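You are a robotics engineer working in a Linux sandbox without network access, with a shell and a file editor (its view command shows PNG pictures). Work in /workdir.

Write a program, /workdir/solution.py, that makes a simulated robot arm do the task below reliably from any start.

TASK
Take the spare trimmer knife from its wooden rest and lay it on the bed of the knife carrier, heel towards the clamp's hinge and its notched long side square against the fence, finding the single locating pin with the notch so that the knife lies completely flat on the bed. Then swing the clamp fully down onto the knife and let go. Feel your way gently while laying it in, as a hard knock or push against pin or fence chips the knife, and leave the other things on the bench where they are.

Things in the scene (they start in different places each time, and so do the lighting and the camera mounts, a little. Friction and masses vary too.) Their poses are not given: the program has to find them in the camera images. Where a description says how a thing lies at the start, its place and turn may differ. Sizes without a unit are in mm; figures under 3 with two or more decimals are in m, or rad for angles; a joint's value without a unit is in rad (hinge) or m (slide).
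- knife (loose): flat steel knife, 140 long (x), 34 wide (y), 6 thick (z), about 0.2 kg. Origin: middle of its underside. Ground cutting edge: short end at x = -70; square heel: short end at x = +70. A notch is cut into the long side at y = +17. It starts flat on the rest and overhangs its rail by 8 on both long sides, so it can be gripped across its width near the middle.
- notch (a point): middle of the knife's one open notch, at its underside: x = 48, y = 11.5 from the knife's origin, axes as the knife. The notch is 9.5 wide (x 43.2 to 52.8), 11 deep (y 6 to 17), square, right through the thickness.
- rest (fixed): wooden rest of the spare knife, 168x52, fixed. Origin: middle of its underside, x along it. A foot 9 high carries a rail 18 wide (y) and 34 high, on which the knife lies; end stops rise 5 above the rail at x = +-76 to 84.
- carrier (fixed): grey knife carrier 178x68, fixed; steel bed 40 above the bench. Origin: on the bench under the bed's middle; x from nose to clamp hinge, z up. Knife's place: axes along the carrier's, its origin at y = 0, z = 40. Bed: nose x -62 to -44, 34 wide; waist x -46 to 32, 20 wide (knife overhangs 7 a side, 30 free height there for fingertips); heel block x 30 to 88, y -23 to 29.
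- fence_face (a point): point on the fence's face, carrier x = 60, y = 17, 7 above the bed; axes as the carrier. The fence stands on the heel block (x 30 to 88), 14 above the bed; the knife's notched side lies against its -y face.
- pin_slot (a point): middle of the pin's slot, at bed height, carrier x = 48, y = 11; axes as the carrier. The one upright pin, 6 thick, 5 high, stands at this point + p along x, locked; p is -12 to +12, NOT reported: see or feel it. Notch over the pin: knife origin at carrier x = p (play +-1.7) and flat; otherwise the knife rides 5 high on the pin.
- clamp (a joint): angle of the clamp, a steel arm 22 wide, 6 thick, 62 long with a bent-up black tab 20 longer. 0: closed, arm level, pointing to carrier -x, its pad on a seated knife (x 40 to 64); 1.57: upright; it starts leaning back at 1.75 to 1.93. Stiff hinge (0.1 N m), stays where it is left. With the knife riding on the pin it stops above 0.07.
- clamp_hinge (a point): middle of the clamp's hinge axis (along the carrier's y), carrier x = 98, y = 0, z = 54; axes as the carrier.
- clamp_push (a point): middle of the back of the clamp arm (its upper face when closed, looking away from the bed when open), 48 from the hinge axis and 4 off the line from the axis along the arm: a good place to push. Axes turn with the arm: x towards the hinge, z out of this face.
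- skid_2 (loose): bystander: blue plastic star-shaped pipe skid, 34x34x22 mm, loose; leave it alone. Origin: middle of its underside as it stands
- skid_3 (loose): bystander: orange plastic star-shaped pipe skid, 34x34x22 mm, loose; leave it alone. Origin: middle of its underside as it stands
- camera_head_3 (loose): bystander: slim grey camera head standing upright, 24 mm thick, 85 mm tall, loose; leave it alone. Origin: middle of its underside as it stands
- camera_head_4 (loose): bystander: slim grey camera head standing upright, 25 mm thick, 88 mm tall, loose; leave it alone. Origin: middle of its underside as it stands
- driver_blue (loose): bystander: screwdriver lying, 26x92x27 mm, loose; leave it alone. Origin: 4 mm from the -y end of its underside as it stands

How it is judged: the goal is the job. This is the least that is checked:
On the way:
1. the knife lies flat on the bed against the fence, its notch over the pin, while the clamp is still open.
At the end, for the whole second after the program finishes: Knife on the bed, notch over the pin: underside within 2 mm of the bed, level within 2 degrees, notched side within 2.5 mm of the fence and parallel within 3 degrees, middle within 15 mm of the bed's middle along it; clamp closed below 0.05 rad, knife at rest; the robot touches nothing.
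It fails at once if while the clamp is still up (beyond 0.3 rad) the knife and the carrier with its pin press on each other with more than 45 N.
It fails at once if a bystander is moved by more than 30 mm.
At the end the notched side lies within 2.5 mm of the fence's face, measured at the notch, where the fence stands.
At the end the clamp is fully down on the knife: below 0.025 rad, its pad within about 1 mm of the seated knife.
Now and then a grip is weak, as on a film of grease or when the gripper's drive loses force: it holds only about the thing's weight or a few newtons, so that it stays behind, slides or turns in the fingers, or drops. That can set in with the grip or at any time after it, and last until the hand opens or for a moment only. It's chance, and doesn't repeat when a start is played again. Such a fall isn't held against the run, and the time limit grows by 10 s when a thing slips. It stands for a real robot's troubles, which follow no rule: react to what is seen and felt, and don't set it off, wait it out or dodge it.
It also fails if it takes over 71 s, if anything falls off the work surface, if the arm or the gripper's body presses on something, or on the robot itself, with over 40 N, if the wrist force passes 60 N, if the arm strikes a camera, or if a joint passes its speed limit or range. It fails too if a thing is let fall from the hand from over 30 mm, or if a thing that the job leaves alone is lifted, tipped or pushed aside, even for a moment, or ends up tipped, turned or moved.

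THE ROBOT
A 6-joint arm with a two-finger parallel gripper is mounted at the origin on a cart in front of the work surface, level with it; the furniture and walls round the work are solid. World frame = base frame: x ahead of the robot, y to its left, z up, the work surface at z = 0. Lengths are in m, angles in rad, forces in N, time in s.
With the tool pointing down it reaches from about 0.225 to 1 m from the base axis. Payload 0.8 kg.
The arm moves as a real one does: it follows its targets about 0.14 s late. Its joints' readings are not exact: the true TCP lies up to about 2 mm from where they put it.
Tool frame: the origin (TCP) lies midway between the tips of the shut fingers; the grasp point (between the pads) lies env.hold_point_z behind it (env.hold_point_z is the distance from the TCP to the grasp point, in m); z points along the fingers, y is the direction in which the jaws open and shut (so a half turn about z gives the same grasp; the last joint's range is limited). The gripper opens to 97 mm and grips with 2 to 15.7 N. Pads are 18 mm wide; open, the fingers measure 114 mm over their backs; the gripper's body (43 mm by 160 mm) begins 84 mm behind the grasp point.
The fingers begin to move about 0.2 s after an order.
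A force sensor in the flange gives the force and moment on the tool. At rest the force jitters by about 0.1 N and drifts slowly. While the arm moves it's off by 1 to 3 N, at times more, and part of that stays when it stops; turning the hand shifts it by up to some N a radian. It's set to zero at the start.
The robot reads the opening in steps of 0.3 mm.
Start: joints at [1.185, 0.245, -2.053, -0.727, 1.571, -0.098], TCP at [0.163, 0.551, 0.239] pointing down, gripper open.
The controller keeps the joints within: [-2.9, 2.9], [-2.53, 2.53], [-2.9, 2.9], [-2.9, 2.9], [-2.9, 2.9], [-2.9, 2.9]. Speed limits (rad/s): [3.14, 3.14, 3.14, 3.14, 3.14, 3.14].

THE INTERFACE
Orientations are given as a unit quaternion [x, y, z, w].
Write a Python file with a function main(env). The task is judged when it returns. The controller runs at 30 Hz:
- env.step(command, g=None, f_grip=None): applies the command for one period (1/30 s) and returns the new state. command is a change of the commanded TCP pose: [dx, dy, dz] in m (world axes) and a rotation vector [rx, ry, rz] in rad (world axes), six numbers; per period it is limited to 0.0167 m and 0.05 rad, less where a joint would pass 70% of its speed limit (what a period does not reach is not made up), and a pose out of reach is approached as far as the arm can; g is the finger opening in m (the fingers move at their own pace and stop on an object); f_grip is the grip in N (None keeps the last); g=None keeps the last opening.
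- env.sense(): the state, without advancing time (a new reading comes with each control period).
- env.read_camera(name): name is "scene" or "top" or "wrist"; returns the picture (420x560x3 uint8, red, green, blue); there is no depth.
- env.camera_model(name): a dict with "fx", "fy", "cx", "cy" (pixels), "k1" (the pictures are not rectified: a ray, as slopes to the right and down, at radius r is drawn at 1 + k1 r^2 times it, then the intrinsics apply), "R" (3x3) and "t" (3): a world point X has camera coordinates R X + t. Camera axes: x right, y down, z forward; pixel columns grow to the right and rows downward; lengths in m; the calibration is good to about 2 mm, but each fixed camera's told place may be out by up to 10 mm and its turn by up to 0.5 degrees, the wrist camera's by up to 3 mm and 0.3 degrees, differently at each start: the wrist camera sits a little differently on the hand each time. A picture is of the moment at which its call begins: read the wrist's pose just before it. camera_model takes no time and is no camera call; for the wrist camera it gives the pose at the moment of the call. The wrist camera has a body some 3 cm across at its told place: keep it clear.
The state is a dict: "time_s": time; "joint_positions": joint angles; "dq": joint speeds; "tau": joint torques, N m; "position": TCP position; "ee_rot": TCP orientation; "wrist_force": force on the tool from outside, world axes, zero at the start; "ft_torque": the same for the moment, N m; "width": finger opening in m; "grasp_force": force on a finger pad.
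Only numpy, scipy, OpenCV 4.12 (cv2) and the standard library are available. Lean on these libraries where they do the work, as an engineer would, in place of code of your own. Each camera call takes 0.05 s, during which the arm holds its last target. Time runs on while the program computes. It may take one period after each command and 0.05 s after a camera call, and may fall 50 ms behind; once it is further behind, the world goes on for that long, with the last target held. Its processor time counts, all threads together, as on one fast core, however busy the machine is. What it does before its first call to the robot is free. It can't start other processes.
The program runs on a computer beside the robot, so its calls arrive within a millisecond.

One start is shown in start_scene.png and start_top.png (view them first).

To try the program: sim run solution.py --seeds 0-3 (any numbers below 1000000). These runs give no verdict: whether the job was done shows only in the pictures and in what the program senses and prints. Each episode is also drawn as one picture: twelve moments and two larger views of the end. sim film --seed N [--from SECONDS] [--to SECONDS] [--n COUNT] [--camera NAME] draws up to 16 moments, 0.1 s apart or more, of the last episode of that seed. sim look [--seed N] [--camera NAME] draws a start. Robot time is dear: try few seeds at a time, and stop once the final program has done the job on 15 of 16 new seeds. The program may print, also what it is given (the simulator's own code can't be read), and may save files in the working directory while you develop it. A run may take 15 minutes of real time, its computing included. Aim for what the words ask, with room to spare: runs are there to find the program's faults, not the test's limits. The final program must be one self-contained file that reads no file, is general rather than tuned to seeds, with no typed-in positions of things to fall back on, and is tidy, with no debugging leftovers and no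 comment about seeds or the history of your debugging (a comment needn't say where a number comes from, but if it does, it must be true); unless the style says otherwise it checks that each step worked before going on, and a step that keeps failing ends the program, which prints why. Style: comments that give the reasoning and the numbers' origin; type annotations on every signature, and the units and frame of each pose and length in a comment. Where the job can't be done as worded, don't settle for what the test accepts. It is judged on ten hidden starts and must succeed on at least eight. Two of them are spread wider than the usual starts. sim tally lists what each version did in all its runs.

View /workdir/start_scene.png

View /workdir/start_top.png

```bash
cd /workdir; ls -la; sim --help; nproc; python3 -c "import sys,scipy,numpy;print(sys.version,scipy.__version__,numpy.__version__)"; python3 -c "import matplotlib"
```

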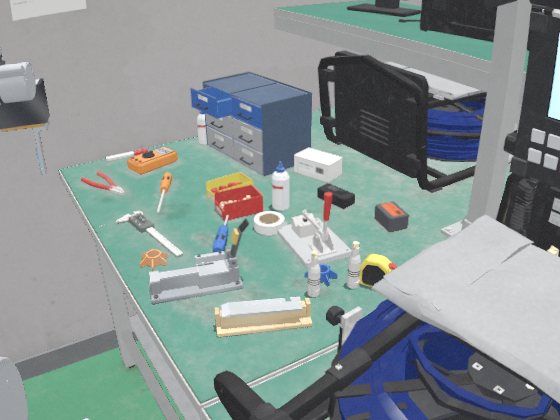

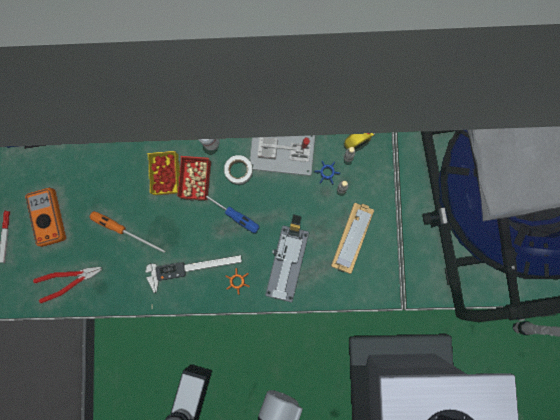

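```text
total 752
drwxr-xr-x  3 agent agent   4096 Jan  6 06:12 .
drwxr-xr-x 23 root  root    4096 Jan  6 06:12 ..
drwxr-xr-x  2 agent agent   4096 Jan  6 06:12 pics
-rw-r--r--  1 agent agent 360341 Jan  1  1970 start_scene.png
-rw-r--r--  1 agent agent 393487 Jan  1  1970 start_top.png
usage: sim [-h] {run,look,film,tally} ...

positional arguments:
  {run,look,film,tally}

options:
  -h, --help            show this help message and exit
4
3.13.15 (main, Aug  5 2026, 12:25:43) [GCC 15.3.0] 1.16.1 2.3.5
Traceback (most recent call last):
  File "<string>", line 1, in <module>
    import matplotlib
ModuleNotFoundError: No module named 'matplotlib'
```

```bash
cd /workdir; for c in run look film tally; do sim $c -h; done; ls pics; sim tally
for s in 0 1 2 3 4 5; do sim look --seed $s --camera top; done; ls pics
```

```text
usage: sim run [-h] [--seeds SEEDS] [--film] program

positional arguments:
  program

options:
  -h, --help     show this help message and exit
  --seeds SEEDS
  --film
usage: sim look [-h] [--seed SEED] [--camera CAMERA]

options:
  -h, --help       show this help message and exit
  --seed SEED
  --camera CAMERA
usage: sim film [-h] [--seed SEED] [--from START] [--to STOP] [--n N]
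                [--camera CAMERA]

options:
  -h, --help       show this help message and exit
  --seed SEED
  --from START
  --to STOP
  --n N
  --camera CAMERA
usage: sim tally [-h] [program]

positional arguments:
  program

options:
  -h, --help  show this help message and exit
no runs yet
picture: /workdir/pics/look_1.png
picture: /workdir/pics/look_2.png
picture: /workdir/pics/look_3.png
picture: /workdir/pics/look_4.png
picture: /workdir/pics/look_5.png
picture: /workdir/pics/look_6.png
look_1.png
look_2.png
look_3.png
look_4.png
look_5.png
look_6.png
```

```bash
cd /workdir; python3 -c "
import cv2,numpy as np
ims=[cv2.imread(f'pics/look_{i}.png') for i in range(1,7)]
print(ims[0].shape)
cv2.imwrite('m.png',np.vstack([np.hstack(ims[:3]),np.hstack(ims[3:])]))"
cat > probe.py <<'E'
import numpy as np, cv2, pickle
def main(env):
    s=env.sense(); print(s, env.hold_point_z)
    for n in ['scene','top','wrist']:
        m=env.camera_model(n); print(n,m, -np.array(m['R']).T@np.array(m['t']))
        cv2.imwrite(f'p_{n}.png',env.read_camera(n)[...,::-1])
E
sim run probe.py --seeds 0
```

View /workdir/m.png

```text
(420, 560, 3)
seed 0: ran (1.45 s)
  peaks (forces smoothed over 0.04 s; joint_speed as a share of its limit): {'wrist_N': 0.01, 'joint_speed': 0.0}
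  printed:
    {'time_s': 0.0, 'joint_positions': array([ 1.18459815,  0.24579715, -2.05323717, -0.72615759,  1.57079759,
           -0.09840424]), 'dq': array([ 5.25878615e-04, -2.71580936e-04, -1.09539129e-03,  2.82055271e-05,
           -6.12339862e-04,  2.29188577e-04]), 'tau': array([ 1.67049646e-02, -1.84800902e+01,  8.01045237e+00, -1.51377758e+00,
           -2.38231112e-03,  9.03513957e-03]), 'position': array([0.16301396, 0.5508489 , 0.23772371]), 'ee_rot': array([ 8.01197916e-01,  5.98398544e-01, -8.90856749e-04,  5.37026567e-04]), 'wrist_force': array([0., 0., 0.]), 'ft_torque': array([-4.48906884e-05, -6.31626328e-04,  3.82077335e-04]), 'grasp_force': 0.0, 'width': 0.096664} 0.0115
    scene {'fx': 539.3551042472233, 'fy': 539.3551042472233, 'cx': 270.88616730400804, 'cy': 213.91993505801523, 'k1': -0.20153994173365253, 'R': array([[ 0.86598541, -0.49911642, -0.0308556 ],
           [-0.27698162, -0.42737055, -0.86060188],
           [ 0.41635375,  0.7538151 , -0.50834274]]), 't': array([-0.30572007,  0.39773599,  0.59195287])} [ 0.12845288 -0.42883227  0.63377411]
    top {'fx': 569.1776029096571, 'fy': 569.1776029096571, 'cx': 281.1712981125703, 'cy': 198.72089206657407, 'k1': 0.005784262828389742, 'R': array([[-2.90931792e-04, -9.99190293e-01, -4.02327430e-02],
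           [-9.90930763e-01,  5.69425985e-03, -1.34252738e-01],
           [ 1.34373128e-01,  3.98288043e-02, -9.90130056e-01]]), 't': array([0.4110184 , 0.60531791, 1.3048244 ])} [0.42461438 0.35526916 1.38974784]
    wrist {'fx': 357.70602278693923, 'fy': 357.70602278693923, 'cx': 281.902128606901, 'cy': 210.94828766086192, 'k1': -0.09427242509046242, 'R': array([[ 0.95889569, -0.28375597, -0.00126732],
           [-0.27488598, -0.93001093,  0.24396182],
           [-0.07040424, -0.23358557, -0.96978401]]), 't': array([0.01223521, 0.52381675, 0.53548633])} [0.1699581  0.615709   0.39153029]
1 run
```

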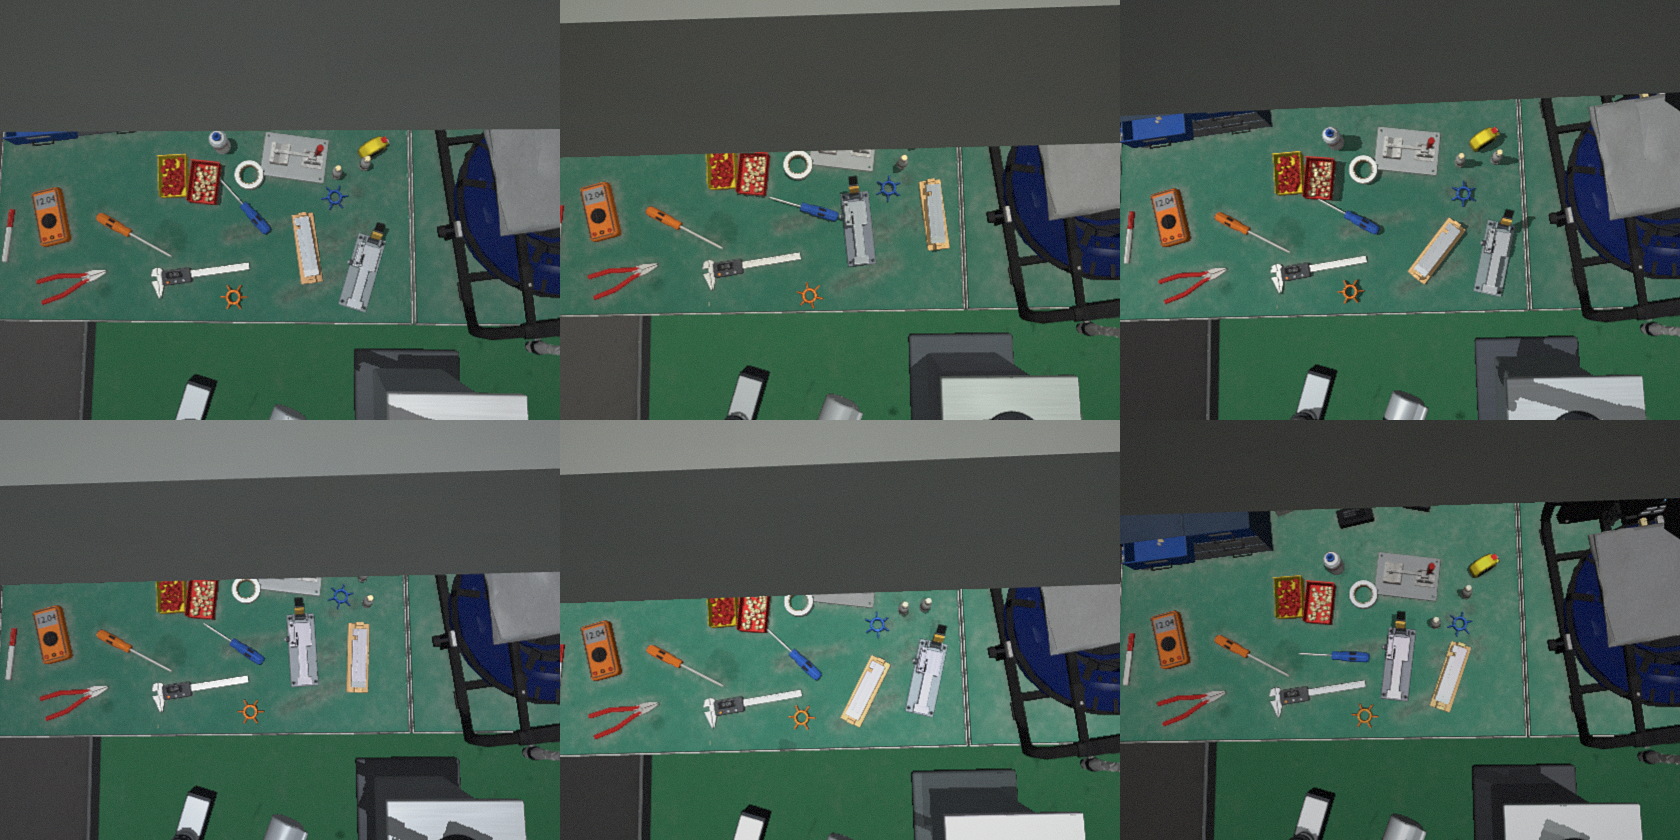

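```bash
cd /workdir; for s in $(seq 6 25); do sim look --seed $s --camera top >/dev/null; done; python3 -c "
import cv2,numpy as np
ims=[cv2.imread(f'pics/look_{i}.png')[90:340,180:480] for i in range(7,27)]
cv2.imwrite('m.png',np.vstack([np.hstack(ims[i:i+5]) for i in range(0,20,5)]))
cv2.imwrite('m2.png',np.hstack([cv2.imread('p_wrist.png'),cv2.imread('p_scene.png')]))"; ls pics
```

View /workdir/m.png

View /workdir/m2.png

```text
look_1.png
look_10.png
look_11.png
look_12.png
look_13.png
look_14.png
look_15.png
look_16.png
look_17.png
look_18.png
look_19.png
look_2.png
look_20.png
look_21.png
look_22.png
look_23.png
look_24.png
look_25.png
look_26.png
look_3.png
look_4.png
look_5.png
look_6.png
look_7.png
look_8.png
look_9.png
```

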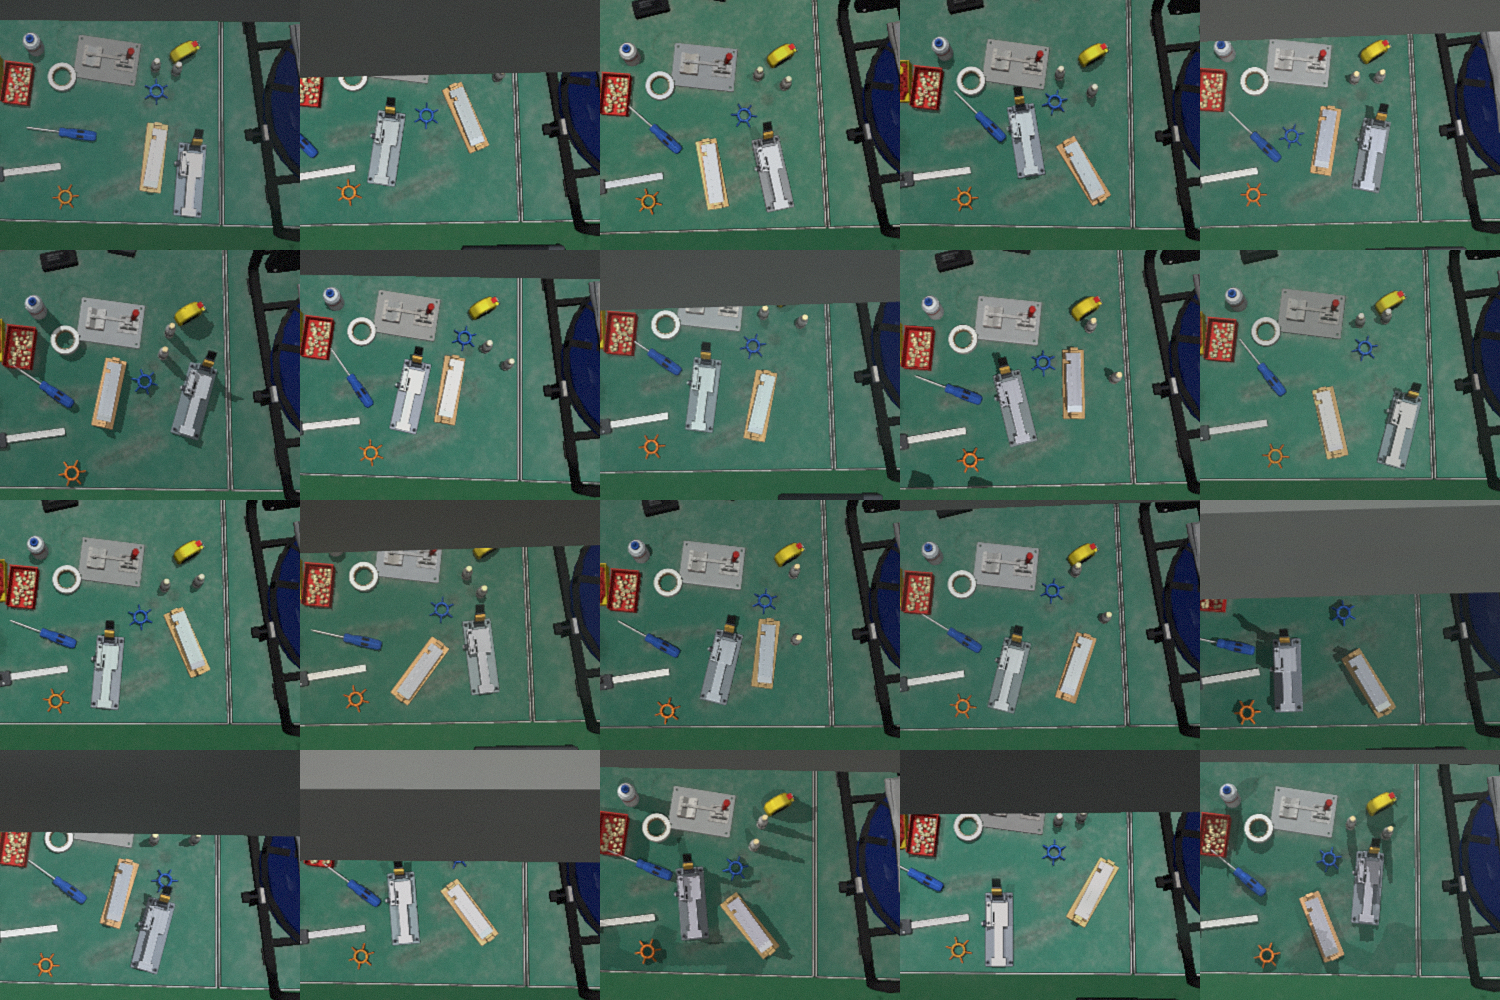

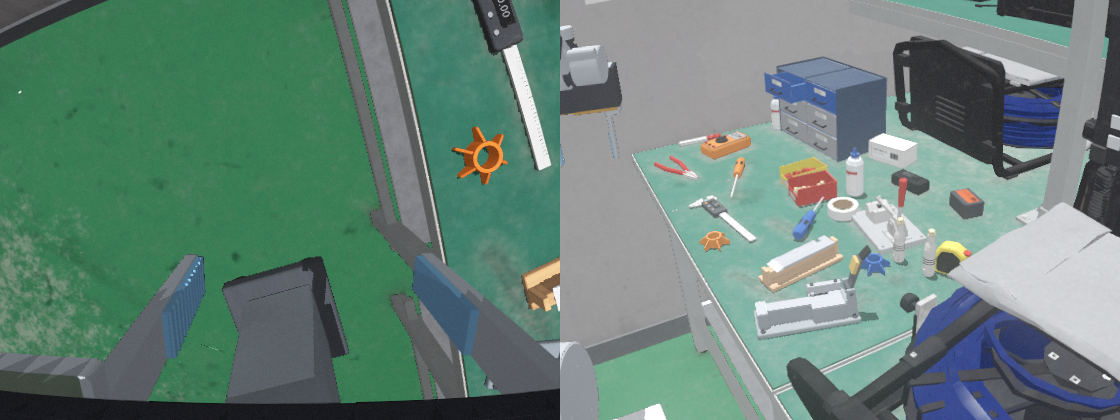

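```bash
cd /workdir; mkdir -p d; cat > probe.py <<'E'
import numpy as np, cv2, pickle
from scipy.spatial.transform import Rotation as Rot
def down(yaw): return Rot.from_euler('z',yaw)*Rot.from_euler('x',np.pi)
def bp(m,u,v,z):
    d=np.array([(u-m['cx'])/m['fx'],(v-m['cy'])/m['fy'],1.]); R=m['R']; c=-R.T@m['t']; d=R.T@d
    return c+d*(z-c[2])/d[2]
def main(env):
    s=env.sense(); P=[s['position'].copy(),Rot.from_quat(s['ee_rot'])]
    out=[]
    def snap(n='wrist'):
        s=env.sense(); m=env.camera_model(n); im=env.read_camera(n); out.append((n,s,m,im))
        print(len(out)-1,n,round(s['time_s'],2),s['position'].round(4),(s['position']-P[0]).round(4),s['joint_positions'].round(2),s['wrist_force'].round(2),s['width'])
    def go(p,R,v=0.3,g=None):
        p0,R0=P; rv=(R*R0.inv()).as_rotvec(); n=int(30*max(1.5*np.linalg.norm(p-p0)/v,1.5*np.linalg.norm(rv)/1.2,.4))
        l=0
        for i in range(1,n+1):
            t=i/n; a=t*t*(3-2*t); env.step(np.r_[(p-p0)*(a-l),rv*(a-l)],g); l=a
        P[:]=[p,R]
        for i in range(15): env.step(np.zeros(6))
    snap('top');snap('scene');snap()
    m=env.camera_model('top')
    r=bp(m,307,247,.045); c=bp(m,362,270,.04); print(r,c)
    yr=.15; yc=-.28
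    mid=(r+c)/2
    go(np.r_[mid[:2],.2],down(0));snap()
    for o,y in ((r,yr),(c,yc)):
        ex=np.array([np.cos(y),np.sin(y),0]); ey=np.array([-ex[1],ex[0],0]); ez=np.array([0,0,1.])
        o=np.r_[o[:2],0]
        go(o+.14*ez,down(y));snap()
        go(o+.075*ez,down(y));snap()
        go(o+.14*ez,down(y))
        go(o+.14*ez+.03*ex,down(y+np.pi/2));snap()
        go(o+.14*ez+.03*ex,down(y-np.pi/2));snap()
    go(o+.16*ez,down(y),g=0.034);snap()
    go(o+.16*ez,down(y),g=0.0);snap()
    snap('scene');snap('top')
    pickle.dump(out,open('d/p0.pkl','wb'))
E
sim run probe.py --seeds 0; python3 -c "
import pickle,cv2,numpy as np
o=pickle.load(open('d/p0.pkl','rb'))
ims=[x[3][...,::-1] for x in o[3:15]]
cv2.imwrite('m.png',np.vstack([np.hstack(ims[i:i+3]) for i in range(0,12,3)]))"
```

View /workdir/m.png

```text
seed 0: ran (28.22 s, 0.19 s of it while the program computed)
  peaks (forces smoothed over 0.04 s; joint_speed as a share of its limit): {'wrist_N': 1.33, 'joint_speed': 0.44}
  printed:
    0 top 0.0 [0.163  0.5508 0.2377] [0. 0. 0.] [ 1.18  0.25 -2.05 -0.73  1.57 -0.1 ] [0. 0. 0.] 0.096664
    1 scene 0.05 [0.163  0.5508 0.2377] [-0. -0. -0.] [ 1.18  0.25 -2.05 -0.73  1.57 -0.1 ] [-0.05 -0.02  0.02] 0.096664
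    2 wrist 0.1 [0.163  0.5508 0.2377] [-0. -0. -0.] [ 1.18  0.25 -2.05 -0.73  1.57 -0.1 ] [-0.01 -0.18  0.08] 0.096664
    [0.49203868 0.34852704 0.045     ] [0.43825748 0.22017826 0.04      ]
    3 wrist 2.65 [0.465  0.285  0.2008] [-0.0001  0.0006  0.0008] [ 0.45  0.26 -2.16 -0.85  1.57  0.45] [ 7.98 -8.36 -0.36] 0.096664
    4 wrist 3.63 [0.4926 0.3484 0.1412] [ 0.0006 -0.0001  0.0012] [ 0.52  0.46 -2.07 -0.96  1.57  0.37] [ 7.07 -7.32 -0.85] 0.096664
    5 wrist 4.58 [0.493  0.3495 0.0769] [0.001  0.001  0.0019] [ 0.52  0.59 -2.09 -1.12  1.57  0.37] [ 7.82 -6.96  0.05] 0.096664
    6 wrist 7.97 [0.5217 0.3536 0.1411] [0.     0.0006 0.0011] [ 0.51  0.49 -2.   -0.92  1.57 -1.22] [-4.43 -0.01  0.08] 0.096664
    7 wrist 12.42 [0.5225 0.3529 0.141 ] [ 0.0008 -0.0001  0.001 ] [ 0.5   0.49 -2.   -0.92  1.57  1.93] [  0.25 -18.64  -0.34] 0.096664
    8 wrist 14.37 [0.4387 0.221  0.1405] [0.0005 0.0008 0.0005] [ 0.35  0.31 -2.35 -1.08  1.57  0.63] [  7.47 -10.92  -0.02] 0.096664
    9 wrist 15.32 [0.4391 0.2209 0.0772] [0.0009 0.0007 0.0022] [ 0.35  0.48 -2.38 -1.29  1.57  0.63] [  7.63 -11.48   0.2 ] 0.096664
    10 wrist 18.7 [0.4674 0.2122 0.1411] [0.0003 0.0003 0.0011] [ 0.32  0.34 -2.29 -1.06  1.57 -0.98] [0.03 0.16 0.01] 0.096664
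    11 wrist 23.15 [0.2568 0.4674 0.1409] [-0.2103  0.2555  0.0009] [ 1.04  0.38 -2.24 -1.04  1.38 -2.9 ] [ -7.51 -16.98  -0.2 ] 0.096664
    12 wrist 25.63 [-0.1809  0.4963  0.1618] [-0.6192  0.2761  0.0018] [ 1.97  0.35 -2.25 -1.02  1.15 -2.9 ] [  1.17 -18.63  -0.23] 0.034001
    13 wrist 26.58 [-0.1813  0.4958  0.1618] [-0.6195  0.2756  0.0018] [ 1.98  0.35 -2.25 -1.02  1.15 -2.9 ] [  0.74 -18.47  -0.41] 0.000562
    14 scene 26.63 [-0.1813  0.4958  0.1618] [-0.6196  0.2756  0.0018] [ 1.98  0.35 -2.25 -1.02  1.15 -2.9 ] [  1.13 -18.46  -0.69] 0.000562
    15 top 26.68 [-0.1813  0.4958  0.1618] [-0.6196  0.2756  0.0018] [ 1.98  0.35 -2.25 -1.02  1.15 -2.9 ] [  0.91 -18.49  -0.46] 0.000562
seed 0 drawn, picture: /workdir/pics/film_2_0.png
1 run
```

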